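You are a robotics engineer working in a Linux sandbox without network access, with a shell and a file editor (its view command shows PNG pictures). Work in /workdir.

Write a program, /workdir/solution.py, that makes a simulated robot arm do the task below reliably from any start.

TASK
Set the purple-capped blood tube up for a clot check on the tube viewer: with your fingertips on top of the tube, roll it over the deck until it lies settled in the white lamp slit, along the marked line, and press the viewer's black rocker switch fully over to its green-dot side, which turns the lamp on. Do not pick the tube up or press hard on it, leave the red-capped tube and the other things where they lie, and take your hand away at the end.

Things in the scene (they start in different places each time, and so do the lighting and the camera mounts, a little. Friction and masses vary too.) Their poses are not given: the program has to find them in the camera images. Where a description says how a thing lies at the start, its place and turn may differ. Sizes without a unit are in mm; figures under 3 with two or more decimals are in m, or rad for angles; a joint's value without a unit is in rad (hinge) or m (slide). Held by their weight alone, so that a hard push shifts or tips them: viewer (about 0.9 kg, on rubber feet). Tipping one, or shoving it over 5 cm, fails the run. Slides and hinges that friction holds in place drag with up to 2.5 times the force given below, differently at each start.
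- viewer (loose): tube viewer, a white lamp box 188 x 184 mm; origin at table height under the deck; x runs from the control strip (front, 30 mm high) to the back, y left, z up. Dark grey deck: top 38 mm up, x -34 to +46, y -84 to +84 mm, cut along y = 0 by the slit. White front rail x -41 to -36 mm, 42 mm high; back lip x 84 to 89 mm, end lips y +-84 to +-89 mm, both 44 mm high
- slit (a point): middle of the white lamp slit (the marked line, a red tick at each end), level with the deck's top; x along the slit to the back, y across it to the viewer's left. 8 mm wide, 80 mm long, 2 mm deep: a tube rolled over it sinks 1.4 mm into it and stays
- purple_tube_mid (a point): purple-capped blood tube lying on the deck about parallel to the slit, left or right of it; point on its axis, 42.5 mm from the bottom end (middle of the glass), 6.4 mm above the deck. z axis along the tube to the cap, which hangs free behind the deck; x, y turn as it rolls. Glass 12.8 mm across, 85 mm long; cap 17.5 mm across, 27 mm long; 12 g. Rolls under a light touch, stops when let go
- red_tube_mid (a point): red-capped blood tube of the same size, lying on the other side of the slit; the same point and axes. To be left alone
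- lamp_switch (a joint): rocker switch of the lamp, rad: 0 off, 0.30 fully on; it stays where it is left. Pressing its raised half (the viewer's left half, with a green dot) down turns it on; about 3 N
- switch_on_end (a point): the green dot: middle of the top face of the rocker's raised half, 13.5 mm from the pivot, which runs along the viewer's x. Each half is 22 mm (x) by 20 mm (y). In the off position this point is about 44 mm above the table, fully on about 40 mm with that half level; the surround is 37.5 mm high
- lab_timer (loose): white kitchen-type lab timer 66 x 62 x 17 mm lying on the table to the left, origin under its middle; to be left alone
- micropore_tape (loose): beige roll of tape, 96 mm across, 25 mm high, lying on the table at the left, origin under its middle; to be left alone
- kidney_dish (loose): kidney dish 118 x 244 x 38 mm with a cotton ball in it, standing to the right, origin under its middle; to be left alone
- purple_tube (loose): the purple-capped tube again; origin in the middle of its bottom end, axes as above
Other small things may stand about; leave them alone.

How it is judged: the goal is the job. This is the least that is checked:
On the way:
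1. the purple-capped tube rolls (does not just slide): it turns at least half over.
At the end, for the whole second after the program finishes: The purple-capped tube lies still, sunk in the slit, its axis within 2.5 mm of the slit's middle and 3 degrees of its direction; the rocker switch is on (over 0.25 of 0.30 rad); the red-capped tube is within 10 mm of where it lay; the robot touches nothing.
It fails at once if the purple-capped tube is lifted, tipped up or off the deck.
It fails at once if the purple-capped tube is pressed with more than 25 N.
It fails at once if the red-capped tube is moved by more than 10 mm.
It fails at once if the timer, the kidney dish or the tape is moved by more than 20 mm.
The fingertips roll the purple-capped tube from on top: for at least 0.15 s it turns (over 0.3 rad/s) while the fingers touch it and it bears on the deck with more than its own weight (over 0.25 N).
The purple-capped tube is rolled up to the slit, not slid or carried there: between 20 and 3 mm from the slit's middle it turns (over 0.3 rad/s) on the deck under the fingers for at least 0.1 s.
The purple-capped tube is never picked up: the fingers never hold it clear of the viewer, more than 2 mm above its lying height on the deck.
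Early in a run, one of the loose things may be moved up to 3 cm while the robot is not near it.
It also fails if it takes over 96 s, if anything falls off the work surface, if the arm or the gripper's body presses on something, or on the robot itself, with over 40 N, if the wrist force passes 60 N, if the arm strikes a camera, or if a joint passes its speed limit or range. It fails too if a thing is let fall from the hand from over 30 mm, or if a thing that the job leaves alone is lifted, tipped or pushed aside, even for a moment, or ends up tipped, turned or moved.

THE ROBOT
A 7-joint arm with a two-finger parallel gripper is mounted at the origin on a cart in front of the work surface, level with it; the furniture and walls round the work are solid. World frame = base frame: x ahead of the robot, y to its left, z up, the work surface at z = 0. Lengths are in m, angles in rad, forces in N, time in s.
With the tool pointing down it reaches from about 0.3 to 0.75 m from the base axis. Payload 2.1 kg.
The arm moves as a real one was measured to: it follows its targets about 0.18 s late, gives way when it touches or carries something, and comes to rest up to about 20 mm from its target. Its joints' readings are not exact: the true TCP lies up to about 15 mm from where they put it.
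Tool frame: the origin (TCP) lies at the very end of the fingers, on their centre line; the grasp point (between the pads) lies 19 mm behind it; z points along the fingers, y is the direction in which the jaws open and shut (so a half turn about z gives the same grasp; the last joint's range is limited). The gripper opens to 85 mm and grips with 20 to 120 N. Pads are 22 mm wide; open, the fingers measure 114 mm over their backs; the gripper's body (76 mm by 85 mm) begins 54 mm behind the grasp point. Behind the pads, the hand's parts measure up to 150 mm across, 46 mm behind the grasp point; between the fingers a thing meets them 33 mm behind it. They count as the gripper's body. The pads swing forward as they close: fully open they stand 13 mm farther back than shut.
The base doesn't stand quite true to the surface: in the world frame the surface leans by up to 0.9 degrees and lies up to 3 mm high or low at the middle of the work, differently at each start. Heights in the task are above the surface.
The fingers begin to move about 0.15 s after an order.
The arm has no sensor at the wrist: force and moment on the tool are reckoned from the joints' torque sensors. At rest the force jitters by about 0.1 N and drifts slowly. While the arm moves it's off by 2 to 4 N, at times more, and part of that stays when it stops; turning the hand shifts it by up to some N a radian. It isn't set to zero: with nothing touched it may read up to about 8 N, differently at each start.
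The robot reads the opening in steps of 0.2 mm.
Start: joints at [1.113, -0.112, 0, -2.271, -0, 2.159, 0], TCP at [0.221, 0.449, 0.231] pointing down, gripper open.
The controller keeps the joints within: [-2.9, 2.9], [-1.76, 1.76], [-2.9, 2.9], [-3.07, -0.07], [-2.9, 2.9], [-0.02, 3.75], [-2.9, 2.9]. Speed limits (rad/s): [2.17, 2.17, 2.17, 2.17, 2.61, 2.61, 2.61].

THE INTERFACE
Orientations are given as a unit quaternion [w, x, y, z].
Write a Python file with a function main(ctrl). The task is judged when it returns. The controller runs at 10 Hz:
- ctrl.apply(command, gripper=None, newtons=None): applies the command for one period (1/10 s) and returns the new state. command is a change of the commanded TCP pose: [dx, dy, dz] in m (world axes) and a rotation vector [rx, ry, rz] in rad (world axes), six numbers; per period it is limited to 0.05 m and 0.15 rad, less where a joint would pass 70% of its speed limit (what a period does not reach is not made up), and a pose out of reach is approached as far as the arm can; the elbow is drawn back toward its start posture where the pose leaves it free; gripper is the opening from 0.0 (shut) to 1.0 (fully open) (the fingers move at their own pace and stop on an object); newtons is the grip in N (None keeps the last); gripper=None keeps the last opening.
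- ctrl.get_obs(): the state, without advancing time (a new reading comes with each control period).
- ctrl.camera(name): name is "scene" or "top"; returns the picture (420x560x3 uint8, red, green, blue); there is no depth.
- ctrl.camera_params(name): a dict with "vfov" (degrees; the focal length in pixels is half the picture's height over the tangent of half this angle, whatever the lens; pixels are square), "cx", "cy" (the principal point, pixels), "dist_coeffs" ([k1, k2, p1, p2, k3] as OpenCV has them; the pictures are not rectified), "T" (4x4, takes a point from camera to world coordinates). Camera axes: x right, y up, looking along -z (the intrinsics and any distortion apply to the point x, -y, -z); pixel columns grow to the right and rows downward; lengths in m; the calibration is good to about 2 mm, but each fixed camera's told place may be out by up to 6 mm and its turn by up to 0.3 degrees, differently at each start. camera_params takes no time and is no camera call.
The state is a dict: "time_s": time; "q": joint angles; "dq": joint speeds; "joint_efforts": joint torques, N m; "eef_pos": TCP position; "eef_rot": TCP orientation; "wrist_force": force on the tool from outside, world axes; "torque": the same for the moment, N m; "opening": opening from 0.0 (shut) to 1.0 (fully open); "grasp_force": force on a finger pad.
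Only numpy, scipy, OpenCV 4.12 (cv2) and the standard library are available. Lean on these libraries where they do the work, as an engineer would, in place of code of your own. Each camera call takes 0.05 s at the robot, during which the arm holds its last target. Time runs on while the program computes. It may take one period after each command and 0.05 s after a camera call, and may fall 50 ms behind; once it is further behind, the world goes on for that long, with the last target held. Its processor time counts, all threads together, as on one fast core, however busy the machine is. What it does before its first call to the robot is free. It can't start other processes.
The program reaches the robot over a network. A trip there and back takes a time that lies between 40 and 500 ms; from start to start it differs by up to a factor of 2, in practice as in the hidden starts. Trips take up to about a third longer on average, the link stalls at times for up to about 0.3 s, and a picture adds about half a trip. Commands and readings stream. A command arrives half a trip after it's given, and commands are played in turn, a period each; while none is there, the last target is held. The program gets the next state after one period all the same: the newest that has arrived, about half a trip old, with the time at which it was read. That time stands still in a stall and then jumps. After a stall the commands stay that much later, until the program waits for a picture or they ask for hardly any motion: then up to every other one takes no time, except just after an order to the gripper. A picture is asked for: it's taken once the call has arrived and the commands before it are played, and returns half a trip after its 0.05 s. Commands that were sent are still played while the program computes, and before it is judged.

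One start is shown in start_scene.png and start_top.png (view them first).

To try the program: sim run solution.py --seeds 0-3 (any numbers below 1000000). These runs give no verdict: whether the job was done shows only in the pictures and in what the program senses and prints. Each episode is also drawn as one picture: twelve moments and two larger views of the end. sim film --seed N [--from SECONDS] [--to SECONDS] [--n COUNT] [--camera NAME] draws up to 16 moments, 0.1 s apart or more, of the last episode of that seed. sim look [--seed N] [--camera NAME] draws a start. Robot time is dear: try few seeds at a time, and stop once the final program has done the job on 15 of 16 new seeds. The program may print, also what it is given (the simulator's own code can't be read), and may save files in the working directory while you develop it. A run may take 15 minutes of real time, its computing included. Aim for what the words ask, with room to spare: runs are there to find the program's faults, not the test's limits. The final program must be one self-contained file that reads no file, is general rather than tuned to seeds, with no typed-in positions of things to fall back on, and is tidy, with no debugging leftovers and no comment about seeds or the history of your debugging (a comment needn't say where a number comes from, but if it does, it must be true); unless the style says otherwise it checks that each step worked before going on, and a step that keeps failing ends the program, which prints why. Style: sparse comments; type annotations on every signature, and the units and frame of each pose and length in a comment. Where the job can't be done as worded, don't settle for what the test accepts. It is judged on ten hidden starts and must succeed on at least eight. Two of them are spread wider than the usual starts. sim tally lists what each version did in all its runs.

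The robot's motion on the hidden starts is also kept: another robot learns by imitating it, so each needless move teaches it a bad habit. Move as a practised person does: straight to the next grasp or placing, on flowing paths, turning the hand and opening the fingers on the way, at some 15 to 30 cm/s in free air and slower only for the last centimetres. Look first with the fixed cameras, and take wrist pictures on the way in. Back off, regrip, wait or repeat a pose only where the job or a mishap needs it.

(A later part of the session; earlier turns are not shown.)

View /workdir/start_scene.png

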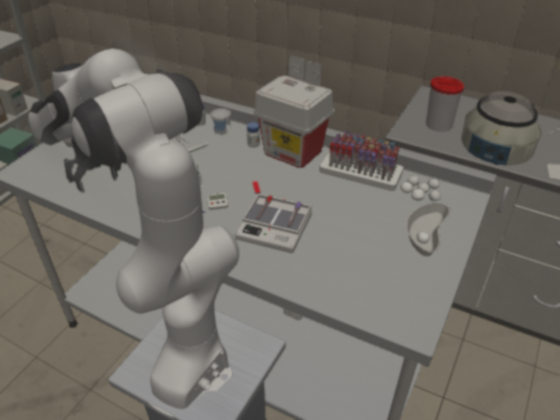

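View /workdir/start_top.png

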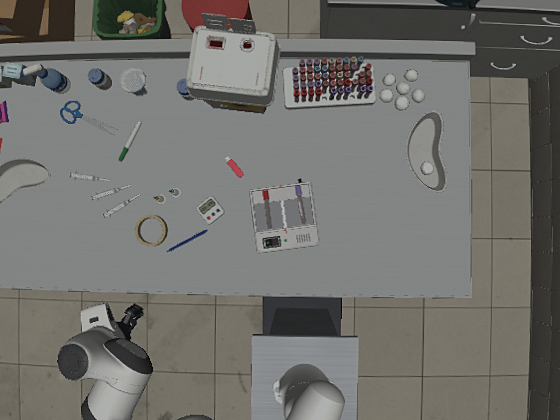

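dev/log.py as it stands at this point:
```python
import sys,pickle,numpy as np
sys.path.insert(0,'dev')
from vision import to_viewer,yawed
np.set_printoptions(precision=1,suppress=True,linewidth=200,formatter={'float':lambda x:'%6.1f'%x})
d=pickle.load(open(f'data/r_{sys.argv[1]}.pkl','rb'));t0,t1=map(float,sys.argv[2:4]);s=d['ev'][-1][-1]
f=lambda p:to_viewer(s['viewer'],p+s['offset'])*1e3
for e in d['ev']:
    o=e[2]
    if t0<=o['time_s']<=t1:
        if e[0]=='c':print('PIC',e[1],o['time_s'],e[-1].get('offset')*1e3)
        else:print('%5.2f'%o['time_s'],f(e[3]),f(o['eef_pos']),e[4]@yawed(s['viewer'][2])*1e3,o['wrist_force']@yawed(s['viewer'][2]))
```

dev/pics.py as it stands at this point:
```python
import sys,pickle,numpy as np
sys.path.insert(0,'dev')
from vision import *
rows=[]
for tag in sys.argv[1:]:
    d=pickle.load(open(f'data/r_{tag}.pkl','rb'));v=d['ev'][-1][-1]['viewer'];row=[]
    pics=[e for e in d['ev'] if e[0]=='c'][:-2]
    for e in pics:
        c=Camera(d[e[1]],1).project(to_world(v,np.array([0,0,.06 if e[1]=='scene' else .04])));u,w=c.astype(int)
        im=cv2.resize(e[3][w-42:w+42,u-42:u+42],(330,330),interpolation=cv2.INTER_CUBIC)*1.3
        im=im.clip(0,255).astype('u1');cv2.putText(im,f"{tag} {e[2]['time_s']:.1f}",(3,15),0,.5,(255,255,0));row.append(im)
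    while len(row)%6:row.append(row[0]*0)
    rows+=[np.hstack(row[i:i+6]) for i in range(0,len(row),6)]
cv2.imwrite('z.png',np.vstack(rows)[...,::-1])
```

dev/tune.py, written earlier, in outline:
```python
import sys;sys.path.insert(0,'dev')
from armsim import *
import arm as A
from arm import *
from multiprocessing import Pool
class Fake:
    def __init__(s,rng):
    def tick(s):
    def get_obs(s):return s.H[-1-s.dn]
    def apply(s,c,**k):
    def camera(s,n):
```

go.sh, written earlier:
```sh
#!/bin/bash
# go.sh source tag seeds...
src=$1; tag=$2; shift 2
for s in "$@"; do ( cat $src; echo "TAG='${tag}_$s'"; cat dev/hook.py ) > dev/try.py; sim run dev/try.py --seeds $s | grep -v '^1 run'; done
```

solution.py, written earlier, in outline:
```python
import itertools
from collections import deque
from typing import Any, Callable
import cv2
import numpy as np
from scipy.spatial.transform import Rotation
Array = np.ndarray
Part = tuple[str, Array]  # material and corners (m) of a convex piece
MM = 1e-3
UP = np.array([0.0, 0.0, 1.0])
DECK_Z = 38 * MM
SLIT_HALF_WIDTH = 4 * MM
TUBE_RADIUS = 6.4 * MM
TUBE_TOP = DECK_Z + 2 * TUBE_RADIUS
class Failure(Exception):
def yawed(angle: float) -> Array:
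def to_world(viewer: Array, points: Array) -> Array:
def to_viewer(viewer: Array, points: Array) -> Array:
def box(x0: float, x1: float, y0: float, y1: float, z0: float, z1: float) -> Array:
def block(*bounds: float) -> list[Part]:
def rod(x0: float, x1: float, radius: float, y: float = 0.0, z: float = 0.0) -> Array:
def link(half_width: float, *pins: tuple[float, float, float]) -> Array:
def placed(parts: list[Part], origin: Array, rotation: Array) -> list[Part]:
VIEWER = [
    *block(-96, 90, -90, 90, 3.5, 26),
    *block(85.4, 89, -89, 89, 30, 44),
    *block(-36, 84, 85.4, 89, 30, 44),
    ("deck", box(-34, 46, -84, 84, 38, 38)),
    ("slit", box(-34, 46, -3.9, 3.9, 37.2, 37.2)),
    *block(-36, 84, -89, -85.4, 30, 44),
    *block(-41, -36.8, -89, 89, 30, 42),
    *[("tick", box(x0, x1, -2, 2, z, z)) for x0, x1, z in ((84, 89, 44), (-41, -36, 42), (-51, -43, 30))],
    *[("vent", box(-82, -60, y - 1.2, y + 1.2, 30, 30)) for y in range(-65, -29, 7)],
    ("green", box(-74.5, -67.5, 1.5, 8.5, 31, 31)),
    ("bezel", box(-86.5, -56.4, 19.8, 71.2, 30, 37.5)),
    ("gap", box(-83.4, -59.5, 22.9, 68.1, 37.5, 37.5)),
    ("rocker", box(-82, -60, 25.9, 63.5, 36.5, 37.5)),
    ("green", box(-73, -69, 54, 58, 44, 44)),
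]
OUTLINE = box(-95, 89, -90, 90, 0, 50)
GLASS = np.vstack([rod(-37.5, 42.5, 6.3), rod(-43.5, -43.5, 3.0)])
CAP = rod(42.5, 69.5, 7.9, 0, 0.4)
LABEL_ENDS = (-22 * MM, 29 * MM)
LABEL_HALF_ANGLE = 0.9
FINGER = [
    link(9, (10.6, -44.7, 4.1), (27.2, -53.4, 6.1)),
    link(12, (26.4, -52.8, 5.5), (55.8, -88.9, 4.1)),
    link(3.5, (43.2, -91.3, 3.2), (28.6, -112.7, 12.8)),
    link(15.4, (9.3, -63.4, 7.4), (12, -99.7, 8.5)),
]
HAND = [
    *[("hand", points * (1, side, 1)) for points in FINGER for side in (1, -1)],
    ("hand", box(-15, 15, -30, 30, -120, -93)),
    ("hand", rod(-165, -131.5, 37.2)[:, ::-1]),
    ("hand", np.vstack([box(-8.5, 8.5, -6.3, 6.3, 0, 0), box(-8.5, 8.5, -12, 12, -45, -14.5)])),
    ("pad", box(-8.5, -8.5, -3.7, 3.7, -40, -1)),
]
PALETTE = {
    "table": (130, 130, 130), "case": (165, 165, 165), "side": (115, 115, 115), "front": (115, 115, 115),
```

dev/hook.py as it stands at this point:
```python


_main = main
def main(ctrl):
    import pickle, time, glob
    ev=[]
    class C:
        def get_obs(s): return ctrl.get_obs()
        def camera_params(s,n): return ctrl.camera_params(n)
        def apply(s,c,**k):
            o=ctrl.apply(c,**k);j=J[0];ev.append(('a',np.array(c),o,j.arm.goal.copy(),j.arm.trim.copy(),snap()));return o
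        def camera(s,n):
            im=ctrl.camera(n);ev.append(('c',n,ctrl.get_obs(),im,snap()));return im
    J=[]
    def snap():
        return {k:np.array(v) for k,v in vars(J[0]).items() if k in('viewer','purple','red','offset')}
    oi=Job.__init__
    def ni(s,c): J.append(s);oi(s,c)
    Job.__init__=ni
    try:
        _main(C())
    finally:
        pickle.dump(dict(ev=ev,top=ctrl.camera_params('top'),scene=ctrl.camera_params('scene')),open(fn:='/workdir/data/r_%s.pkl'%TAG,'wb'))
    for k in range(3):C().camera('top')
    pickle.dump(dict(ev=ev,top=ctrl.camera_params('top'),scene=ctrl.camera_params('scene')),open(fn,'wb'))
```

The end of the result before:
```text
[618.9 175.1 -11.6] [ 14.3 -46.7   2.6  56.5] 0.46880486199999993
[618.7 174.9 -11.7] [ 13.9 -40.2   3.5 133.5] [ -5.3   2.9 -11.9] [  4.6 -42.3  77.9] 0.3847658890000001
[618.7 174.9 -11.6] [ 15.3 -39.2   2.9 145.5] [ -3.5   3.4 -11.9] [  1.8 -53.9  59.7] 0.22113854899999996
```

```bash
cd /workdir; sed -i "s/return {k:np.array(v) for k,v in vars(J\[0\]).items()/return {k:np.array(v) for k,v in vars(J[0]).items()/" dev/hook.py; dev/go.sh solution.py b 7; python3 dev/log.py b_7 4 40; python3 dev/pics.py b_7
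```

View /workdir/z.png

```text
seed 7: ran (35.35 s, 1.23 s of it while the program computed)
  peaks (forces smoothed over 0.04 s; joint_speed as a share of its limit): {'wrist_N': 13.26, 'joint_speed': 0.3}
  printed:
    start [ 14.3 -46.7   2.6  56.5] [618.9 175.1 -11.6]
    look [ 13.4 -47.8   3.5  62.7] [-7.7  2.2 -8.1] [618.8 175.  -11.6]
    roll True [ 12.2 -47.1  50.8] -48.0 5.6 8.3
    look [ 14.2 -41.9   3.2 112. ] [ -4.4   3.5 -12.1] [618.8 174.9 -11.6]
    roll True [  9.3 -47.8  50.6] -42.2 12.1 12.8
    look [ 14.4 -29.2   3.2 237.3] [ -4.2   5.5 -12.1] [618.7 174.8 -11.7]
    roll True [  9.7 -34.4  50.5] -29.5 11.4 16.6
    look [ 14.9 -16.4   3.1 341.2] [ -4.6   3.5 -12.1] [618.7 174.9 -11.8]
    roll True [  9.2 -20.   51.3] -16.7 9.8 21.0
    look [ 15.2  -1.4   0.9 443.9] [ -4.4   4.5 -12.1] [618.6 174.8 -11.7]
    roll True [ 8.5 -1.2 49.8] -1.5 1.5 24.7
    end [ 15.04724783  -1.25556622   0.99742734 428.95202498]
    switch [-0.07234606  0.06425113  0.04026933] [-1.63818044 -0.13320989 12.57423635]
seed 7 drawn, picture: /workdir/pics/film_5_7.png
 4.01 [   5.4  -46.4   80.7] [ -38.3  -28.1   98.3] [  -0.1   -0.1   -0.1] [   0.6   -1.8   -0.1]
 4.10 [   5.4  -46.5   80.7] [ -23.7  -35.2   93.4] [  -0.1   -0.1   -0.1] [   1.0   -1.3    0.6]
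 4.22 [   5.4  -46.5   80.7] [  -8.6  -42.0   87.6] [   0.0    0.1   -0.2] [   1.0   -1.4    0.2]
 4.31 [   5.4  -46.5   80.7] [  -1.1  -45.0   84.7] [   0.0    0.2   -0.4] [   0.2   -2.2    1.4]
 4.41 [   5.4  -46.5   80.7] [   5.4  -47.2   82.2] [   0.0    0.3   -0.5] [   0.3   -1.1    0.5]
 4.53 [   5.4  -46.5   80.7] [   9.0  -47.9   81.1] [   0.0    0.3   -0.6] [   1.1   -0.7    0.3]
PIC scene 5.1333 [   0.0    0.0    0.0]
 5.47 [   5.4  -46.5   80.7] [   8.9  -44.1   80.8] [  -0.1    0.2   -0.6] [   0.4   -1.3    1.3]
 5.56 [   5.9  -46.6   79.6] [   8.9  -44.0   80.7] [  -0.2    0.1   -0.6] [  -0.0   -1.2    1.0]
 5.69 [   7.3  -46.9   76.8] [   8.9  -44.0   80.7] [  -0.4    0.0   -0.6] [   0.3   -1.3    1.2]
 5.77 [   9.1  -47.3   73.2] [   8.9  -44.0   80.7] [  -0.5   -0.1   -0.6] [   0.2   -1.4    1.2]
 5.86 [  11.0  -47.7   69.4] [   8.9  -44.1   80.7] [  -0.6   -0.2   -0.7] [   0.1   -1.0    1.3]
 5.96 [  12.5  -48.1   66.4] [   8.8  -44.2   80.5] [  -0.8   -0.4   -0.8] [  -0.3   -1.4    1.3]
 6.07 [  13.3  -48.3   64.8] [   9.0  -44.7   79.2] [  -0.9   -0.5   -0.8] [  -0.5   -0.6    1.1]
 6.16 [  13.3  -48.3   64.8] [   9.6  -45.6   76.8] [  -1.0   -0.6   -0.8] [   0.7   -1.0    0.8]
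 6.28 [  13.3  -48.3   63.0] [  10.7  -47.2   72.2] [  -1.1   -0.6   -0.9] [  -0.4   -1.9    1.7]
 6.38 [  13.3  -48.3   61.2] [  11.5  -48.1   69.0] [  -1.1   -0.7   -0.9] [  -0.9   -1.6    1.2]
 6.47 [  13.3  -48.3   59.4] [  12.1  -48.7   66.5] [  -1.2   -0.6   -0.9] [   1.2   -1.9    1.7]
 6.59 [  13.3  -48.3   57.6] [  11.8  -49.1   65.1] [  -1.1   -0.6   -0.9] [   1.2   -1.4    2.2]
 6.69 [  13.3  -48.3   55.8] [  11.5  -49.1   64.5] [  -1.1   -0.6   -0.9] [   2.0    0.0    2.0]
 6.78 [  13.3  -48.3   54.0] [  11.2  -49.2   63.5] [  -1.0   -0.5   -0.9] [   0.9   -1.2    0.9]
 6.88 [  13.3  -48.3   52.2] [  11.0  -49.2   61.8] [  -0.9   -0.5   -0.9] [   1.6   -1.4    1.3]
 6.97 [  13.3  -48.3   50.4] [  11.1  -49.2   60.0] [  -0.8   -0.4   -0.9] [   0.3   -2.4    1.2]
 7.08 [  13.3  -48.3   48.6] [  11.1  -49.3   57.5] [  -0.7   -0.4   -0.9] [   1.0   -2.0    0.9]
 7.18 [  13.3  -48.3   46.8] [  11.1  -49.3   55.8] [  -0.6   -0.3   -0.9] [   0.5   -1.0    1.4]
 7.28 [  13.3  -48.3   45.0] [  11.2  -49.3   54.3] [  -0.4   -0.3   -0.9] [   0.7   -1.3    1.0]
 7.34 [  13.3  -48.3   43.2] [  11.2  -49.2   53.3] [  -0.3   -0.2   -0.9] [   0.9   -0.9    1.3]
 7.47 [  13.3  -48.3   41.4] [  11.2  -49.1   51.1] [  -0.2   -0.2   -0.9] [   0.4   -0.1    1.4]
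 7.54 [  13.3  -48.3   39.6] [  11.4  -48.9   50.8] [  -0.1   -0.1   -0.9] [  -0.7   -2.0    4.7]
 7.64 [  13.3  -48.3   37.8] [  11.4  -48.4   50.8] [  -0.0   -0.1   -0.9] [   0.4   -1.2    4.7]
 7.79 [  13.2  -47.7   38.0] [  11.5  -48.0   50.8] [   0.1   -0.1   -0.9] [  -0.7   -1.1    5.9]
 7.88 [  12.8  -46.1   38.4] [  11.5  -47.7   50.7] [   0.2   -0.1   -0.9] [  -1.0   -1.3    6.6]
 7.98 [  12.4  -43.9   39.0] [  11.5  -47.4   50.7] [   0.2   -0.1   -0.9] [  -1.1   -1.6    7.2]
 8.07 [  11.9  -41.6   39.7] [  11.5  -47.2   50.6] [   0.3   -0.1   -0.9] [  -0.6   -2.0    7.4]
 8.17 [  11.4  -39.5   40.3] [  11.4  -47.2   50.5] [   0.4   -0.1   -0.9] [  -0.9   -2.2    7.9]
 8.28 [  11.1  -38.0   40.7] [  11.4  -46.7   50.6] [   0.5   -0.1   -0.9] [  -0.0   -2.7    6.0]
 8.37 [  11.1  -37.6   40.8] [  11.3  -45.8   50.6] [   0.5   -0.0   -0.9] [   1.8   -2.7    6.6]
 8.46 [  11.1  -37.6   42.1] [  11.2  -44.0   50.7] [   0.6   -0.0   -0.9] [   0.5   -2.8    5.8]
 8.53 [  11.1  -37.6   45.5] [  11.2  -42.3   50.7] [   0.7   -0.0   -0.9] [   1.5   -3.5    6.7]
 8.59 [  11.1  -37.6   49.8] [  11.1  -41.0   50.8] [   0.7   -0.0   -0.9] [   1.2   -2.9    6.6]
 8.69 [  11.1  -37.6   54.1] [  11.0  -39.1   50.8] [   0.7   -0.0   -0.9] [   0.5   -2.4    5.2]
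 8.85 [  11.0  -37.9   57.5] [  11.0  -37.4   50.9] [   0.8    0.0   -0.9] [   0.7   -1.5    3.4]
 8.93 [  10.8  -39.4   58.8] [  11.0  -37.2   51.0] [   0.8   -0.0   -0.9] [   0.8   -1.7    2.1]
 9.08 [  10.4  -41.9   58.8] [  11.2  -37.0   51.3] [   0.8   -0.0   -0.9] [   0.4   -0.8   -0.7]
 9.17 [   9.9  -44.8   58.8] [  11.5  -36.9   51.8] [   0.8   -0.1   -0.9] [   0.2   -1.0   -1.3]
 9.24 [   9.5  -47.4   58.8] [  11.8  -36.8   53.0] [   0.7   -0.1   -0.9] [   0.2   -2.1   -0.8]
 9.34 [   9.2  -49.1   58.8] [  12.0  -36.9   55.8] [   0.7   -0.1   -0.9] [   0.2   -1.9   -1.2]
 9.47 [   9.1  -49.4   58.8] [  12.7  -38.3   59.3] [   0.6   -0.2   -0.9] [  -0.6   -0.9    1.0]
 9.59 [   9.1  -49.4   58.8] [  12.2  -41.7   60.3] [   0.5   -0.2   -1.0] [   0.2    0.7    0.6]
 9.67 [   9.1  -49.4   58.8] [  11.6  -44.4   60.2] [   0.5   -0.2   -1.0] [   0.9   -2.2    1.0]
 9.76 [   9.1  -49.4   58.8] [  11.0  -47.3   59.9] [   0.4   -0.2   -1.1] [   0.4   -1.4    0.8]
 9.86 [   9.1  -49.4   58.8] [  10.6  -49.4   59.7] [   0.3   -0.2   -1.2] [   1.1   -1.5    0.9]
PIC scene 10.475 [  -3.0    4.8  -12.1]
10.69 [   9.1  -49.4   58.8] [   9.3  -50.0   59.3] [   0.3   -0.1   -1.2] [   0.9   -0.2   -0.1]
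10.79 [   9.4  -49.0   58.0] [   9.3  -50.0   59.3] [   0.3   -0.1   -1.2] [   0.9   -0.5    0.0]
10.88 [  10.0  -48.3   55.9] [   9.3  -50.0   59.3] [   0.3   -0.1   -1.2] [   0.6   -0.4    0.1]
10.97 [  10.3  -47.9   53.0] [   9.3  -50.0   59.3] [   0.3   -0.1   -1.3] [   0.8   -0.3    0.0]
11.08 [  10.3  -47.9   49.7] [   9.3  -49.9   59.3] [   0.3   -0.0   -1.3] [   0.8   -0.2   -0.2]
11.18 [  10.3  -47.9   46.4] [   9.3  -49.7   59.3] [   0.2   -0.0   -1.3] [   1.1   -0.8    0.3]
11.26 [  10.3  -47.9   43.5] [   9.4  -49.4   58.9] [   0.2    0.0   -1.3] [   1.4   -1.5    0.2]
11.37 [  10.3  -47.9   41.5] [   9.6  -48.8   56.8] [   0.2    0.0   -1.3] [   2.2   -2.5    0.3]
11.37 [  10.3  -47.9   40.8] [   9.6  -48.8   56.8] [   0.2    0.0   -1.3] [   2.2   -2.5    0.3]
11.37 [  10.3  -47.9   40.8] [   9.6  -48.8   56.8] [   0.2    0.1   -1.3] [   2.2   -2.5    0.3]
11.68 [  10.3  -47.9   40.8] [   9.6  -48.2   50.6] [   0.3    0.1   -1.3] [   1.4   -3.1    6.0]
11.77 [  10.3  -47.9   40.8] [   9.6  -48.2   50.6] [   0.3    0.1   -1.3] [   1.4   -3.2    6.2]
11.84 [  10.2  -47.2   40.8] [   9.6  -48.2   50.6] [   0.3    0.1   -1.3] [   1.3   -3.1    6.1]
11.93 [  10.1  -45.4   40.8] [   9.6  -48.2   50.6] [   0.4    0.1   -1.3] [   1.4   -2.9    5.9]
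12.06 [  10.0  -42.8   40.8] [   9.6  -48.2   50.6] [   0.4    0.2   -1.3] [   1.4   -2.9    6.0]
12.18 [   9.8  -39.5   40.8] [   9.6  -48.2   50.6] [   0.4    0.2   -1.3] [   1.3   -3.1    5.9]
12.28 [   9.6  -36.0   40.8] [   9.6  -48.2   50.6] [   0.5    0.2   -1.3] [   1.7   -3.2    6.0]
12.36 [   9.4  -32.5   40.8] [   9.6  -48.1   50.6] [   0.5    0.2   -1.3] [   1.5   -3.3    5.9]
12.39 [   9.2  -29.3   40.8] [   9.6  -48.0   50.6] [   0.6    0.2   -1.3] [   0.9   -3.1    6.1]
12.53 [   9.1  -26.6   40.8] [   9.5  -46.2   50.6] [   0.6    0.3   -1.3] [   0.6   -2.5    5.7]
12.69 [   9.0  -24.7   40.8] [   9.2  -41.3   50.7] [   0.6    0.3   -1.3] [   1.1   -0.0    5.7]
12.80 [   9.0  -24.0   40.8] [   9.1  -37.5   50.8] [   0.7    0.3   -1.3] [   1.4   -2.6    4.9]
12.89 [   9.0  -24.0   40.8] [   9.0  -34.3   50.8] [   0.7    0.3   -1.3] [   1.5   -1.4    6.1]
12.99 [   9.0  -24.0   42.1] [   8.8  -30.9   50.9] [   0.7    0.3   -1.3] [   0.1   -1.6    5.2]
13.07 [   9.0  -24.0   45.5] [   8.7  -28.2   50.9] [   0.7    0.3   -1.3] [   0.8   -1.7    5.9]
13.16 [   9.0  -24.0   49.8] [   8.6  -25.9   50.9] [   0.8    0.3   -1.3] [   1.0   -1.9    6.2]
13.26 [   9.0  -24.0   54.1] [   8.6  -23.9   51.0] [   0.8    0.3   -1.3] [   0.8   -2.4    5.6]
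13.38 [   9.0  -24.2   57.5] [   8.6  -23.0   51.0] [   0.8    0.3   -1.3] [   0.4   -2.4    5.7]
13.49 [   9.2  -25.8   58.8] [   8.6  -23.0   51.1] [   0.8    0.3   -1.3] [   0.5   -2.5    5.3]
13.57 [   9.4  -28.2   58.8] [   8.6  -23.0   51.1] [   0.8    0.2   -1.3] [   0.6   -2.6    3.9]
13.67 [   9.8  -31.1   58.8] [   8.8  -22.9   51.4] [   0.8    0.2   -1.3] [   0.5   -2.5    1.4]
13.77 [  10.1  -33.6   58.8] [   9.3  -22.7   51.9] [   0.9    0.1   -1.3] [   0.5   -2.5   -0.2]
13.88 [  10.2  -35.2   58.8] [   9.7  -22.5   53.7] [   0.8    0.1   -1.3] [   1.0   -2.0    0.1]
PIC scene 14.55 [  -4.4    3.5  -12.1]
14.79 [  10.3  -35.5   58.8] [  11.4  -36.0   59.2] [   0.8    0.2   -1.3] [   0.1   -1.7   -1.0]
14.88 [  10.3  -35.9   57.5] [  11.4  -36.0   59.2] [   0.7    0.2   -1.3] [   0.3   -1.9   -0.9]
15.00 [  10.4  -36.6   55.1] [  11.4  -36.0   59.2] [   0.6    0.3   -1.4] [   0.4   -1.9   -1.1]
15.09 [  10.4  -36.8   52.0] [  11.4  -36.0   59.2] [   0.6    0.3   -1.4] [   0.4   -2.1   -0.8]
15.18 [  10.4  -36.8   48.7] [  11.3  -36.0   59.1] [   0.5    0.3   -1.4] [   0.4   -2.2   -1.1]
15.28 [  10.4  -36.8   45.5] [  11.0  -36.2   58.5] [   0.5    0.3   -1.4] [   0.6   -1.8   -0.3]
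15.39 [  10.4  -36.8   42.8] [  10.7  -36.4   56.8] [   0.4    0.4   -1.4] [   0.7   -3.1    0.5]
15.50 [  10.4  -36.8   41.2] [  10.4  -36.5   54.0] [   0.4    0.4   -1.4] [   0.2   -1.4    0.7]
15.60 [  10.4  -36.8   40.8] [   9.9  -36.8   51.1] [   0.4    0.4   -1.4] [   0.0   -1.7    1.5]
15.68 [  10.4  -36.8   40.8] [  10.1  -36.8   50.5] [   0.5    0.4   -1.4] [  -0.6   -3.2    6.1]
15.78 [  10.4  -36.8   40.8] [  10.1  -36.9   50.5] [   0.5    0.4   -1.4] [  -0.3   -3.0    6.3]
15.91 [  10.4  -36.2   40.8] [  10.0  -36.9   50.5] [   0.5    0.4   -1.4] [  -0.2   -2.7    6.7]
16.01 [  10.3  -34.3   40.8] [  10.0  -36.9   50.5] [   0.5    0.4   -1.4] [  -0.1   -2.7    6.6]
16.08 [  10.2  -31.6   40.8] [  10.0  -36.9   50.5] [   0.5    0.4   -1.4] [  -0.3   -3.1    6.8]
16.19 [  10.1  -28.4   40.8] [  10.0  -36.9   50.4] [   0.5    0.4   -1.4] [  -0.3   -2.6    6.4]
16.29 [   9.9  -24.9   40.8] [  10.0  -36.9   50.5] [   0.6    0.4   -1.4] [  -0.3   -2.7    6.6]
16.39 [   9.8  -21.5   40.8] [  10.0  -36.8   50.5] [   0.6    0.4   -1.4] [  -0.3   -3.3    6.5]
16.48 [   9.7  -18.3   40.8] [   9.9  -35.6   50.7] [   0.6    0.4   -1.4] [   0.1   -2.4    5.8]
16.54 [   9.6  -15.9   40.8] [   9.8  -33.8   50.8] [   0.6    0.4   -1.4] [  -0.3   -1.7    4.6]
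16.64 [   9.5  -14.4   40.8] [   9.6  -29.6   50.9] [   0.6    0.4   -1.4] [   0.2   -2.5    5.6]
16.72 [   9.5  -14.0   40.8] [   9.5  -26.1   51.0] [   0.7    0.4   -1.4] [   0.8   -2.0    5.0]
16.89 [   9.5  -14.0   42.1] [   9.2  -19.1   51.1] [   0.7    0.4   -1.4] [   0.8   -1.6    5.5]
16.99 [   9.5  -14.0   45.5] [   9.1  -16.3   51.1] [   0.7    0.4   -1.4] [   1.0   -3.3    5.5]
17.10 [   9.5  -14.0   49.8] [   9.0  -14.0   51.2] [   0.7    0.4   -1.4] [   0.6   -2.2    5.0]
17.21 [   9.5  -14.0   54.1] [   9.0  -13.0   51.2] [   0.8    0.4   -1.4] [   0.2   -2.0    5.2]
17.31 [   9.5  -14.2   57.5] [   9.1  -12.8   51.3] [   0.8    0.3   -1.4] [   0.2   -2.2    4.5]
17.35 [   9.6  -15.7   58.8] [   9.1  -12.8   51.3] [   0.8    0.2   -1.4] [  -0.2   -2.2    3.6]
17.45 [   9.8  -18.1   58.8] [   9.2  -12.8   51.5] [   0.8    0.2   -1.4] [  -0.1   -2.4    1.3]
17.55 [  10.1  -20.8   58.8] [   9.6  -12.6   51.9] [   0.8    0.1   -1.4] [   1.1   -1.7   -0.5]
17.70 [  10.3  -23.2   58.8] [  10.1  -12.3   54.3] [   0.8    0.0   -1.4] [   0.9   -2.3   -1.4]
17.80 [  10.4  -24.8   58.8] [  10.5  -12.6   57.0] [   0.8   -0.0   -1.4] [  -0.6   -1.1   -1.4]
17.91 [  10.4  -25.0   58.8] [  11.6  -14.3   59.2] [   0.7   -0.1   -1.4] [  -1.1    0.9    0.8]
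17.97 [  10.4  -25.0   58.8] [  11.8  -16.2   59.6] [   0.6   -0.2   -1.5] [  -0.1   -1.1    0.6]
18.07 [  10.4  -25.0   58.8] [  11.9  -19.9   59.6] [   0.5   -0.2   -1.5] [   0.1   -1.1    0.9]
18.18 [  10.4  -25.0   58.8] [  11.9  -23.6   59.2] [   0.4   -0.2   -1.6] [   0.3   -1.8    0.2]
18.29 [  10.4  -25.0   58.8] [  11.8  -25.4   59.0] [   0.4   -0.2   -1.6] [   0.9   -1.4    0.1]
PIC scene 18.8583 [  -4.2    5.5  -12.1]
19.08 [  10.4  -25.0   58.8] [  10.9  -26.0   58.8] [   0.3   -0.1   -1.6] [   0.8   -2.2   -0.1]
19.18 [  10.4  -24.4   58.8] [  10.9  -26.0   58.8] [   0.3   -0.1   -1.6] [   0.8   -2.0   -0.2]
19.28 [  10.4  -23.1   57.9] [  10.9  -26.0   58.9] [   0.3   -0.1   -1.6] [   0.9   -1.8   -0.2]
19.38 [  10.4  -21.7   55.8] [  11.0  -26.0   58.9] [   0.2   -0.0   -1.6] [   0.9   -2.0   -0.2]
19.50 [  10.4  -21.2   52.9] [  11.0  -26.0   58.9] [   0.2    0.0   -1.6] [   1.0   -2.0   -0.4]
19.61 [  10.4  -21.2   49.6] [  10.9  -25.9   58.9] [   0.2    0.1   -1.6] [   0.6   -1.7   -0.4]
19.69 [  10.4  -21.2   46.3] [  10.7  -25.3   58.7] [   0.2    0.1   -1.6] [   0.2   -2.1    0.3]
19.79 [  10.4  -21.2   43.4] [  10.3  -23.5   57.7] [   0.2    0.1   -1.6] [   0.9   -2.2   -0.7]
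19.89 [  10.4  -21.2   41.5] [   9.8  -21.5   55.3] [   0.2    0.1   -1.6] [  -0.1   -1.4    0.5]
20.00 [  10.4  -21.2   40.8] [   9.0  -20.8   51.5] [   0.2    0.1   -1.6] [  -0.4   -1.5    1.6]
20.09 [  10.4  -21.2   40.8] [   9.6  -20.3   51.3] [   0.3    0.1   -1.6] [   0.8   -0.8    4.3]
20.20 [  10.4  -21.2   40.8] [   9.6  -20.3   51.1] [   0.3    0.1   -1.6] [   0.4   -1.0    6.1]
20.30 [  10.4  -20.5   40.8] [   9.6  -20.3   51.1] [   0.4    0.0   -1.6] [   0.8   -0.9    6.4]
20.40 [  10.3  -18.5   40.8] [   9.5  -20.3   51.1] [   0.4   -0.0   -1.6] [   0.7   -1.2    6.2]
20.49 [  10.1  -15.8   40.8] [   9.5  -20.3   51.1] [   0.4   -0.0   -1.6] [   0.8   -1.0    6.6]
20.59 [   9.9  -12.5   40.8] [   9.5  -20.3   51.1] [   0.5   -0.0   -1.6] [   0.5   -1.0    6.2]
20.69 [   9.6   -9.1   40.8] [   9.5  -20.3   51.1] [   0.5   -0.0   -1.6] [   0.2   -1.2    6.8]
20.77 [   9.4   -5.8   40.8] [   9.5  -19.9   51.1] [   0.6   -0.0   -1.6] [   0.0   -1.9    6.7]
20.90 [   9.3   -3.1   40.8] [   9.4  -17.2   51.1] [   0.6   -0.0   -1.6] [   0.5   -1.4    5.8]
20.97 [   9.1   -1.3   40.8] [   9.3  -15.0   51.2] [   0.6    0.0   -1.6] [   0.2   -2.0    6.7]
21.07 [   9.1   -0.7   40.8] [   9.1  -11.2   51.2] [   0.7    0.0   -1.6] [  -0.3   -3.9    5.6]
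21.20 [   9.1   -0.7   42.1] [   8.9   -6.3   51.3] [   0.7    0.0   -1.6] [   1.0   -3.6    7.3]
21.29 [   9.1   -0.7   45.5] [   8.8   -3.5   51.3] [   0.7    0.0   -1.6] [  -0.2   -2.2    5.9]
21.38 [   9.1   -0.7   49.8] [   8.7   -1.4   51.4] [   0.8   -0.0   -1.6] [   0.6   -2.3    6.3]
21.51 [   9.1   -0.7   54.1] [   8.7    0.1   51.4] [   0.8    0.0   -1.6] [   0.2   -1.5    5.8]
21.60 [   9.1   -0.9   57.5] [   8.7    0.3   51.5] [   0.8   -0.0   -1.6] [  -0.1   -1.5    4.4]
21.69 [   9.3   -2.3   58.8] [   8.8    0.3   51.7] [   0.8   -0.1   -1.6] [  -0.2   -1.2    2.6]
21.79 [   9.6   -4.4   58.8] [   9.1    0.4   51.9] [   0.8   -0.1   -1.6] [   0.7   -1.4    0.3]
21.88 [   9.9   -6.9   58.8] [   9.4    0.6   52.4] [   0.8   -0.2   -1.6] [   1.2   -1.2   -0.6]
21.98 [  10.2   -9.1   58.8] [   9.7    0.7   54.0] [   0.8   -0.3   -1.6] [   1.6   -1.5   -0.8]
22.00 [  10.4  -10.5   58.8] [   9.7    0.7   54.6] [   0.8   -0.3   -1.6] [   1.3   -1.3   -0.6]
PIC scene 22.7083 [  -4.6    3.5  -12.1]
22.97 [  10.5  -10.7   58.8] [  11.6  -11.4   58.8] [   0.7   -0.2   -1.6] [   1.0   -0.2    0.3]
23.03 [  10.5  -10.0   58.8] [  11.6  -11.4   58.8] [   0.7   -0.2   -1.6] [   1.2    0.0    0.4]
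23.10 [  10.4   -8.6   58.8] [  11.6  -11.4   58.8] [   0.6   -0.1   -1.6] [   1.2   -0.2    0.2]
23.29 [  10.4   -6.7   58.6] [  11.6  -11.4   58.8] [   0.6   -0.1   -1.6] [   1.4   -0.3   -0.2]
23.38 [  10.4   -4.9   57.1] [  11.6  -11.4   58.8] [   0.5   -0.1   -1.6] [   0.9   -0.1   -0.4]
23.48 [  10.4   -3.8   54.6] [  11.5  -11.3   58.8] [   0.4   -0.0   -1.6] [   0.7   -0.7   -0.5]
23.60 [  10.4   -3.7   51.4] [  11.0   -9.7   58.9] [   0.4    0.0   -1.6] [   1.4   -1.2   -1.4]
23.68 [  10.4   -3.7   48.1] [  10.6   -7.2   58.9] [   0.4    0.0   -1.6] [   2.0   -1.7   -0.5]
23.77 [  10.4   -3.7   44.9] [  10.0   -4.7   58.3] [   0.4    0.0   -1.6] [   1.7   -1.2    0.6]
23.88 [  10.4   -3.7   42.4] [   9.5   -2.9   56.6] [   0.4   -0.0   -1.6] [   1.3   -2.0   -0.4]
24.00 [  10.4   -3.7   41.0] [   9.1   -2.5   52.9] [   0.4   -0.1   -1.6] [  -0.9   -1.4    0.0]
24.08 [  10.4   -3.7   40.8] [   8.7   -2.8   49.9] [   0.5   -0.2   -1.6] [  -0.2   -1.3    6.1]
24.18 [  10.4   -3.7   40.8] [   8.9   -2.6   49.8] [   0.6   -0.2   -1.6] [  -0.9   -1.5    6.3]
24.30 [  10.4   -3.7   40.8] [   8.9   -2.7   49.8] [   0.6   -0.3   -1.6] [  -1.3   -1.4    6.4]
24.39 [  10.2   -3.2   40.8] [   8.9   -2.6   49.8] [   0.7   -0.3   -1.6] [  -1.2   -1.3    6.1]
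24.50 [   9.8   -2.1   40.8] [   8.9   -2.6   49.8] [   0.8   -0.4   -1.6] [  -1.2   -1.5    6.0]
24.60 [   9.3   -0.9   40.8] [   8.9   -2.6   49.8] [   0.9   -0.4   -1.6] [  -1.1   -1.5    6.2]
24.70 [   9.0    0.1   40.8] [   8.9   -2.6   49.8] [   0.9   -0.4   -1.6] [  -1.2   -1.4    6.1]
24.75 [   8.9    0.3   40.8] [   8.9   -2.6   49.8] [   1.0   -0.4   -1.6] [  -1.2   -1.5    6.1]
24.85 [   8.9    0.3   42.1] [   8.9   -2.6   49.8] [   1.0   -0.4   -1.6] [  -1.2   -1.3    6.1]
24.99 [   8.9    0.3   45.5] [   8.8   -2.5   49.8] [   1.1   -0.3   -1.6] [   0.0   -2.5    6.9]
25.09 [   8.9    0.3   49.8] [   8.8   -2.4   49.8] [   1.1   -0.3   -1.6] [  -0.1   -3.1    7.3]
25.20 [   8.9    0.3   54.1] [   8.8   -2.3   49.8] [   1.1   -0.3   -1.6] [   0.2   -2.7    6.9]
25.27 [   8.4    0.7   57.5] [   8.9   -2.3   49.9] [   1.2   -0.2   -1.6] [  -0.4   -2.7    6.4]
25.38 [   4.5    3.6   59.2] [   9.0   -2.1   50.1] [   1.2   -0.1   -1.6] [   0.2   -1.7    5.1]
25.50 [  -2.5    8.9   59.8] [   9.4   -1.3   50.6] [   1.2    0.0   -1.6] [   0.3   -1.9    2.7]
25.59 [ -11.8   15.8   60.7] [   9.9   -0.6   51.4] [   1.1    0.1   -1.6] [   0.4   -2.2    1.5]
25.71 [ -22.5   23.8   61.6] [  10.0    0.1   53.8] [   1.1    0.1   -1.6] [   0.9   -2.3    0.1]
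25.78 [ -33.8   32.3   62.7] [   9.7    1.4   56.0] [   1.0    0.1   -1.6] [  -0.6   -2.0   -0.6]
25.88 [ -44.9   40.6   63.7] [   7.0    4.8   58.4] [   1.0    0.1   -1.6] [   2.0   -2.3   -0.7]
25.99 [ -54.9   48.1   64.6] [  -0.4   10.8   59.8] [   0.9    0.0   -1.6] [   0.7   -2.4    0.2]
26.10 [ -63.1   54.2   65.3] [ -10.8   19.4   60.5] [   0.9    0.0   -1.6] [   1.2   -2.3   -0.3]
26.18 [ -68.6   58.3   65.8] [ -20.0   27.1   61.1] [   0.9    0.0   -1.6] [   1.1   -0.9   -0.8]
26.28 [ -70.5   59.7   66.0] [ -31.8   36.7   61.9] [   0.9    0.0   -1.6] [   0.2   -1.5    0.4]
26.39 [ -70.5   59.7   66.0] [ -44.3   46.2   63.0] [   0.9    0.0   -1.6] [   0.7   -1.3   -0.2]
26.48 [ -70.5   59.7   66.0] [ -53.9   53.1   64.1] [   0.8   -0.2   -1.6] [   1.5   -1.8    1.0]
26.59 [ -70.5   59.7   66.0] [ -63.1   59.1   65.2] [   0.7   -0.3   -1.5] [   0.3   -2.0   -0.0]
26.68 [ -70.5   59.7   66.0] [ -68.3   62.1   66.0] [   0.6   -0.5   -1.5] [   2.2   -1.3   -1.2]
26.77 [ -70.5   59.7   66.0] [ -70.6   62.9   66.5] [   0.5   -0.6   -1.5] [   1.3   -0.6   -0.2]
PIC scene 27.4 [  -4.4    4.5  -12.1]
27.67 [ -70.5   59.7   66.0] [ -72.0   62.2   66.4] [   0.5   -0.8   -1.5] [   1.6   -1.8   -0.4]
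27.77 [ -70.5   59.8   64.5] [ -72.0   62.1   66.4] [   0.6   -0.9   -1.5] [   1.7   -1.9   -0.3]
27.86 [ -70.7   60.2   61.1] [ -72.0   62.1   66.4] [   0.7   -1.0   -1.6] [   1.8   -2.2   -0.2]
27.96 [ -70.8   60.5   56.0] [ -72.0   62.1   66.4] [   0.8   -1.1   -1.6] [   1.6   -2.3   -0.2]
28.06 [ -70.9   60.9   50.1] [ -72.0   62.1   66.2] [   0.8   -1.3   -1.6] [   1.9   -2.3    0.1]
28.17 [ -71.0   61.0   45.1] [ -72.2   62.0   65.3] [   0.9   -1.4   -1.6] [   0.8   -2.2    1.4]
28.27 [ -71.0   61.0   40.7] [ -72.3   62.0   62.6] [   1.0   -1.5   -1.6] [   1.0   -0.9    1.9]
28.38 [ -71.0   61.0   36.0] [ -72.3   62.0   58.2] [   1.1   -1.6   -1.6] [   0.8   -1.4   -0.0]
28.46 [ -71.0   61.0   31.3] [ -72.3   61.9   53.5] [   1.2   -1.7   -1.6] [  -0.7   -2.0    1.1]
28.56 [ -71.0   61.0   26.9] [ -72.3   61.8   47.5] [   1.2   -1.7   -1.6] [   0.6   -0.0    0.7]
28.68 [ -71.0   61.0   23.3] [ -72.3   62.9   43.8] [   1.3   -1.8   -1.6] [  -0.4    0.5    4.4]
28.78 [ -71.0   61.0   20.9] [ -72.3   62.9   43.3] [   1.4   -1.9   -1.6] [  -1.2    1.8    4.7]
28.88 [ -71.0   61.0   20.0] [ -72.4   63.4   42.1] [   1.4   -2.0   -1.6] [  -0.3    2.2    6.2]
28.93 [ -71.0   61.0   20.0] [ -72.4   63.8   41.0] [   1.5   -2.1   -1.6] [   0.3    2.1    6.8]
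29.07 [ -71.0   61.0   20.0] [ -72.3   64.3   40.3] [   1.6   -2.2   -1.6] [  -2.1   -0.7   12.6]
29.17 [ -71.0   61.0   20.0] [ -72.3   64.3   40.3] [   1.6   -2.4   -1.6] [  -1.7   -0.6   12.3]
29.27 [ -71.0   61.0   20.0] [ -72.3   64.3   40.3] [   1.7   -2.5   -1.6] [  -1.7   -0.6   12.5]
29.34 [ -71.0   61.0   20.0] [ -72.3   64.3   40.3] [   1.8   -2.6   -1.6] [  -1.7   -0.8   12.6]
29.47 [ -71.0   61.0   20.0] [ -72.3   64.2   40.3] [   1.8   -2.8   -1.6] [  -1.4   -0.6   12.4]
29.54 [ -71.0   61.0   20.0] [ -72.3   64.3   40.3] [   1.9   -2.9   -1.6] [  -1.6   -0.5   12.6]
29.57 [ -71.0   61.0   20.0] [ -72.4   64.3   40.2] [   1.9   -3.1   -1.6] [  -1.6   -0.6   12.7]
29.76 [ -71.0   61.0   23.0] [ -72.4   64.2   40.3] [   2.0   -3.2   -1.6] [  -1.6   -0.6   12.9]
29.88 [ -71.0   61.0   30.9] [ -72.4   64.3   40.3] [   2.1   -3.3   -1.6] [  -1.7   -0.5   12.9]
29.93 [ -71.0   61.0   42.1] [ -72.4   64.2   40.2] [   2.1   -3.5   -1.6] [  -1.7   -0.3   12.7]
30.03 [ -71.0   61.0   55.0] [ -72.4   64.3   40.3] [   2.2   -3.6   -1.6] [  -1.5   -0.3   12.8]
30.18 [ -73.0   63.4   69.4] [ -72.3   64.2   40.3] [   2.3   -3.8   -1.6] [  -1.5   -0.3   11.8]
30.23 [ -78.4   69.9   85.0] [ -72.3   64.3   40.4] [   2.3   -3.9   -1.6] [  -1.5    0.3    9.5]
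30.32 [ -86.6   79.8   99.5] [ -72.2   64.4   40.9] [   2.3   -3.9   -1.6] [  -1.0   -0.3    1.4]
30.47 [ -96.9   92.1  110.7] [ -72.0   61.8   44.0] [   2.3   -3.9   -1.6] [  -0.8   -0.1   -0.2]
30.57 [-108.6  106.1  120.1] [ -71.9   59.9   52.6] [   2.3   -3.9   -1.6] [  -0.2   -1.6   -0.9]
30.66 [-121.0  121.0  130.0] [ -73.1   60.3   65.4] [   2.3   -3.9   -1.6] [   0.6   -1.6   -0.2]
30.77 [-133.4  135.9  139.9] [ -77.9   65.2   83.8] [   2.3   -3.9   -1.6] [   0.4   -4.4   -0.5]
30.86 [-145.1  149.9  149.3] [ -85.7   74.0   99.0] [   2.3   -3.9   -1.6] [   1.9   -3.0    0.5]
30.96 [-155.4  162.3  157.5] [ -97.8   87.3  112.7] [   2.3   -3.9   -1.6] [   1.0   -2.9    0.6]
30.98 [-163.6  172.1  164.1] [-100.0   89.8  114.7] [   2.3   -3.9   -1.6] [   1.0   -2.3    0.7]
31.07 [-169.0  178.6  168.4] [-114.4  105.1  124.6] [   2.3   -3.9   -1.6] [   0.6   -2.3   -1.1]
31.25 [-171.0  181.0  170.0] [-138.8  131.8  139.6] [   2.3   -3.9   -1.6] [   0.7   -2.6   -1.2]
31.35 [-171.0  181.0  170.0] [-150.9  145.6  148.2] [   2.3   -3.9   -1.6] [   1.3   -1.1    0.7]
31.39 [-171.0  181.0  170.0] [-155.5  150.9  151.7] [   2.3   -3.9   -1.6] [  -0.2   -1.7   -0.1]
31.49 [-171.0  181.0  170.0] [-164.9  161.9  159.4] [   2.4   -3.8   -1.6] [  -0.6   -2.2    0.5]
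31.62 [-171.0  181.0  170.0] [-172.4  172.9  167.7] [   2.6   -3.6   -1.6] [  -0.1   -1.2    1.4]
PIC scene 32.2583 [  -4.1    3.3  -12.1]
PIC top 32.8 [  -4.1    3.3  -12.1]
PIC top 33.3333 [  -4.1    3.3  -12.1]
PIC top 33.85 [  -4.1    3.3  -12.1]
```

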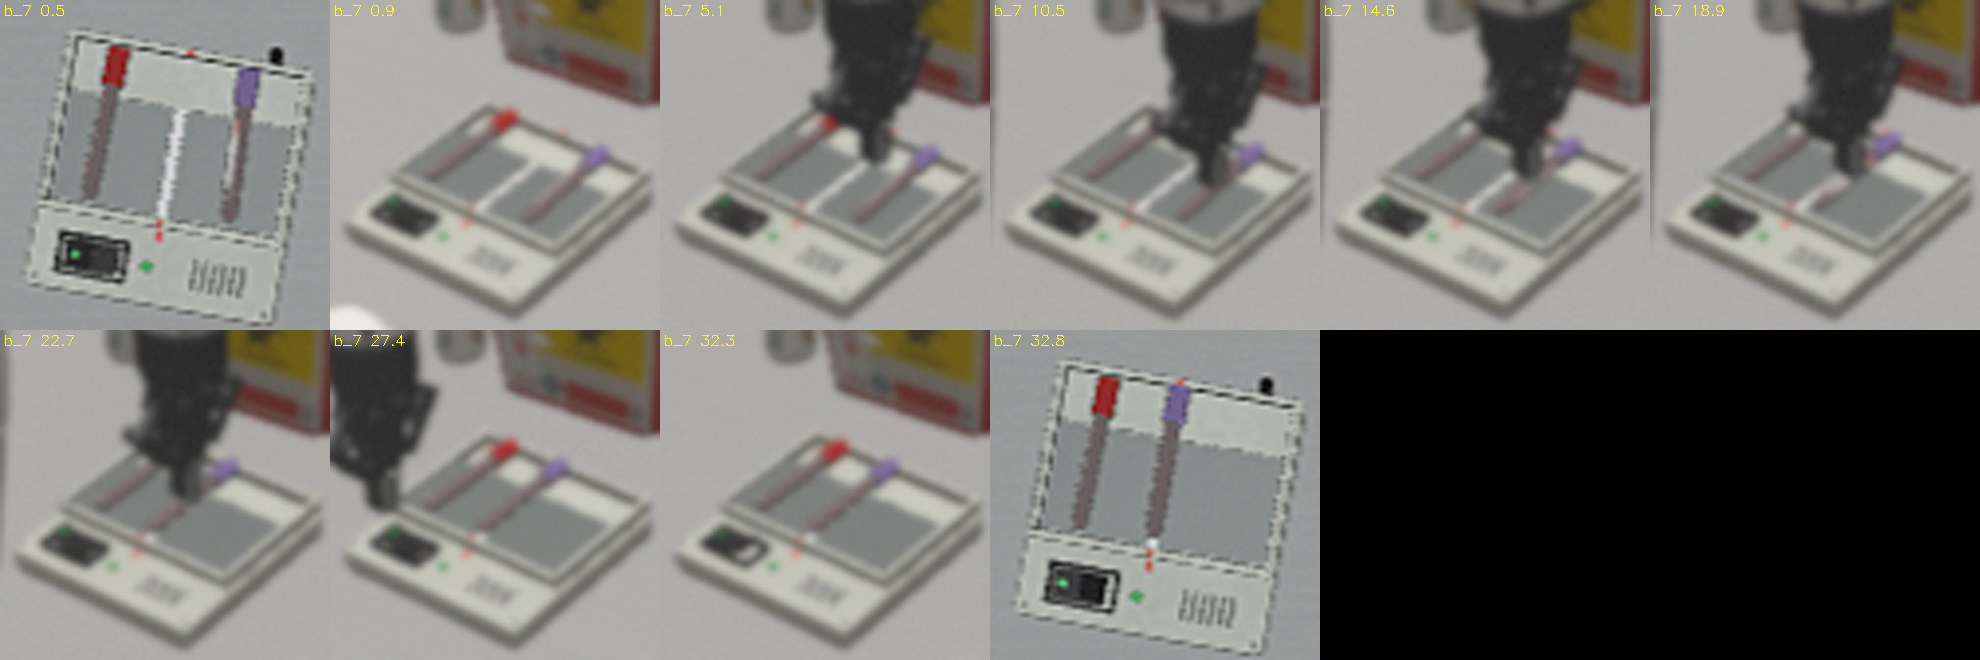

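```bash
cd /workdir; cat > dev/tune2.py <<'E'
import sys;sys.path.insert(0,'dev');sys.path.insert(0,'.')
from tune import Fake,np,Pool
from solution import Arm,to_world,to_viewer,Rotation
def trial(a):
    sd,(tu,tb,td,ov,cl)=a;rng=np.random.default_rng(sd);f=Fake(rng);arm=Arm(f)
    V=np.array([rng.uniform(.46,.68),rng.uniform(-.2,.2),rng.uniform(-.4,.4)]);side=rng.choice([-1,1]);W=lambda y,z:to_world(V,np.array([0,side*y,.0508+z]))
    arm.follow([(W(.055,.045),3.2)],Rotation.from_euler('xz',[np.pi,V[2]+np.pi/2]));arm.hold(lambda:False,.5);arm.picture('')
    y=.05;out=[];arm.follow([(W(y+.007,.018),.8)]);arm.touch(.05,.018);arm.picture('')
    for k in range(3):
        arm.follow([(W(y-.021,-.01),1.1)]);n=len(f.H)
        arm.follow([(W(y-.021,cl),tu),(W(y-.007,cl),tb),(W(y-.007,-.01),td)],overlap=ov);m=len(f.H);arm.picture('');zp=arm.tip[2]
        P=to_viewer(V,np.array([h['eef_pos'] for h in f.H[n:]]))*[1e3,side*1e3,1e3];I=np.where(P[:,2]>51)[0];F=np.array([h['wrist_force'][2] for h in f.H[n:]])
        out.append([P[I[0],1]-(y-.021)*1e3,P[I[-1]+1,1]-(y-.007)*1e3,P[-1,1]-P[I[-1]+1,1],P[I[-1]+1,0],P[:,2].max()-50.8,F.max(),m-n+f.up+2-I[-1]-1]);y-=.014
    return out
np.set_printoptions(precision=1,suppress=True,linewidth=200)
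with Pool(4) as p:
    for c in [(.6,.6,.8,.15,.008),(.6,.6,.8,.05,.008),(.5,.6,.8,.1,.008),(.5,.7,.9,.1,.008),(.6,.7,.9,.2,.008),(.6,.7,.9,.2,.01),(.6,.6,.9,.15,.012),(.5,.5,.9,.1,.01)]:
        o=np.array(p.map(trial,[(s,c) for s in range(16)])).reshape(-1,7);print(c,o.mean(0),o.min(0),o.max(0))
E
python3 dev/tune2.py
(cat solution.py; cat <<'E'

def run(self):
    arm=self.arm;U=(1e3,1e3,57.3,57.3)
    self.approach();self.land();self.look();print('contact',self.tip()*1e3,self.purple*U)
    way=-np.sign(self.tube_y())
    for ang in (.15,):
        arm.follow([(arm.goal,1.2)],Rotation.from_euler('z',ang)*arm.turn);arm.hold(lambda:False,.6);self.look();print('twist',self.tip()*1e3,self.purple*U,np.degrees(arm.attitude.as_euler('xyz')[2]-self.viewer[2]))
        arm.follow([(arm.goal,1.2)],Rotation.from_euler('z',-ang)*arm.turn);arm.hold(lambda:False,.6);self.look();print('twist',self.tip()*1e3,self.purple*U,np.degrees(arm.attitude.as_euler('xyz')[2]-self.viewer[2]))
    for w in (way,-way):
        s=self.tip();y=self.tube_y();print('start',s*1e3,y*1e3)
        for i in range(60):
            arm.step(arm.goal+yawed(self.viewer[2])@[0,w*.0008,0]);t=self.tip()
            if i%2:print('rel %.1f z %.2f'%((y+(t[1]-s[1])/2-t[1])*1e3,t[2]*1e3),np.round(arm.force,1))
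            if t[2]<s[2]-.0012:break
        arm.follow([(self.read(np.r_[self.tip()[:2],TUBE_TOP+.02]),.5)]);arm.hold(lambda:False,.8);self.look(True);print('after',self.purple*U)
        if w==way:
            p=self.read(np.array([PRESS_X,self.tube_y(),TUBE_TOP]));arm.follow([(p+CLEAR*UP,.8),(p-PRESS*UP,.9)],overlap=0);arm.hold(lambda:False,.5);self.look()
Job.run=run
E
) > dev/edge.py; dev/go.sh dev/edge.py e 9
```

```text
(0.6, 0.6, 0.8, 0.15, 0.008) [ 0.   0.4 -0.  -1.3  9.5  5.7  5. ] [-0.9 -0.7 -0.6 -3.5  7.8  4.8  5. ] [ 0.8  1.7  0.4  0.3 10.7  7.2  6. ]
(0.6, 0.6, 0.8, 0.05, 0.008) [ 0.   0.4 -0.1 -1.2  9.5  5.6  5.1] [-1.  -0.8 -0.8 -3.3  8.1  4.8  5. ] [ 0.8  1.8  0.3  0.4 10.7  7.4  6. ]
(0.5, 0.6, 0.8, 0.1, 0.008) [ 0.   0.4 -0.  -1.3  9.5  5.7  5.1] [-1.  -0.8 -0.8 -3.4  7.9  4.9  5. ] [ 0.9  1.6  0.4  0.4 10.8  7.3  6. ]
(0.5, 0.7, 0.9, 0.1, 0.008) [ 0.   0.3 -0.  -1.5  9.5  5.6  6. ] [-1.  -0.8 -0.6 -3.4  8.   4.9  6. ] [ 0.9  1.4  0.4  0.2 10.8  6.4  6. ]
(0.6, 0.7, 0.9, 0.2, 0.008) [ 0.1  0.2 -0.  -1.6  9.4  5.7  6. ] [-0.9 -0.9 -0.7 -3.5  7.9  4.8  6. ] [ 0.8  1.3  0.4  0.1 10.7  6.7  6. ]
(0.6, 0.7, 0.9, 0.2, 0.01) [ 0.   0.2 -0.  -1.5 11.6  5.9  5.7] [-0.9 -0.8 -0.7 -3.1 10.1  4.8  5. ] [ 0.7  1.3  0.4 -0.2 13.   6.9  6. ]
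(0.6, 0.6, 0.9, 0.15, 0.012) [ 0.   0.3 -0.  -1.2 13.8  5.9  5.2] [-1.  -0.7 -0.8 -3.1 12.3  4.9  5. ] [ 0.7  1.7  0.4  0.  15.2  7.4  6. ]
(0.5, 0.5, 0.9, 0.1, 0.01) [-0.   0.5 -0.1 -1.4 11.6  5.8  5.6] [-1.1 -0.6 -1.  -3.  10.   4.8  5. ] [ 0.9  1.8  0.4 -0.2 13.1  7.1  6. ]
seed 9: ran (28.65 s, 1.56 s of it while the program computed)
  peaks (forces smoothed over 0.04 s; joint_speed as a share of its limit): {'wrist_N': 9.68, 'joint_speed': 0.42}
  printed:
    contact [13.14401004 58.75115845 50.55111667] [12.00308071 56.02720064  2.58510738 46.05606785]
    twist [13.79653319 61.16749217 50.49102174] [11.26400505 57.08474036  2.67360855 56.47667671] 98.32847363266349
    twist [14.45278451 61.54559901 50.53828964] [10.529962   57.38084904  2.75224471 56.0612208 ] 90.11143725220757
    start [14.45278451 61.54559901 50.53828964] 57.35539380539509
    rel -4.2 z 50.54 [-0.3 -0.8  2.4]
    rel -4.2 z 50.55 [-0.4 -0.8  2.4]
    rel -3.6 z 50.49 [-2.3  0.   3.7]
    rel -2.3 z 50.49 [-1.4  0.6  3.9]
    rel -1.3 z 50.48 [-1.2  0.4  2.8]
    rel -0.6 z 50.46 [-0.9  0.6  3. ]
    rel 0.2 z 50.45 [-1.   1.1  3.9]
    rel 0.7 z 50.44 [-0.2  1.6  3.2]
    rel 1.7 z 50.42 [-0.5  0.2  3.8]
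    rel 2.5 z 50.40 [-0.8  0.9  4.9]
    rel 3.1 z 50.40 [-1.8  2.   4.8]
    rel 4.1 z 50.38 [-0.8  2.5  4.9]
    rel 4.9 z 50.39 [-0.7  1.7  3.5]
    rel 5.6 z 50.34 [-0.4  0.9  4.4]
    rel 6.2 z 50.35 [0.7 1.4 3.7]
    rel 7.0 z 50.36 [0.3 2.7 4.3]
    rel 7.9 z 50.33 [-0.8  1.8  4.2]
    rel 8.7 z 50.28 [-1.7  1.8  3.9]
    rel 9.5 z 50.25 [-1.2  1.1  3.7]
    rel 10.9 z 49.96 [-0.6  0.3  3.6]
    rel 11.9 z 49.60 [ 0.8 -0.1  3.2]
    after [   9.37980131   46.40997583   -0.87669951 -136.25066243]
    start [ 2.67693679 47.63872066 50.49803826] 45.21393188692739
    rel -2.3 z 50.52 [-1.4  1.6  4.1]
    rel -2.3 z 50.51 [-1.7  1.6  4.1]
    rel -2.3 z 50.52 [-1.5  1.2  4. ]
    rel -2.6 z 50.49 [-2.4  1.1  4.9]
    rel -3.2 z 50.43 [-3.  -0.1  5.8]
    rel -4.5 z 50.50 [-3.3 -0.3  5.1]
    rel -5.9 z 50.51 [-1.7  0.2  3.6]
    rel -6.7 z 50.56 [-1.4  1.2  4.3]
    rel -7.4 z 50.53 [-1.2  1.2  3.8]
    rel -8.3 z 50.48 [-1.   0.1  3.8]
    rel -9.7 z 50.20 [-1.8  0.4  4.8]
    rel -11.1 z 49.69 [-1.2  0.2  2. ]
    rel -12.1 z 49.23 [-1.   1.7  3.3]
    after [ 7.42774769 55.57713649 -1.2565313  -5.12495881]
seed 9 drawn, picture: /workdir/pics/film_6_9.png
```

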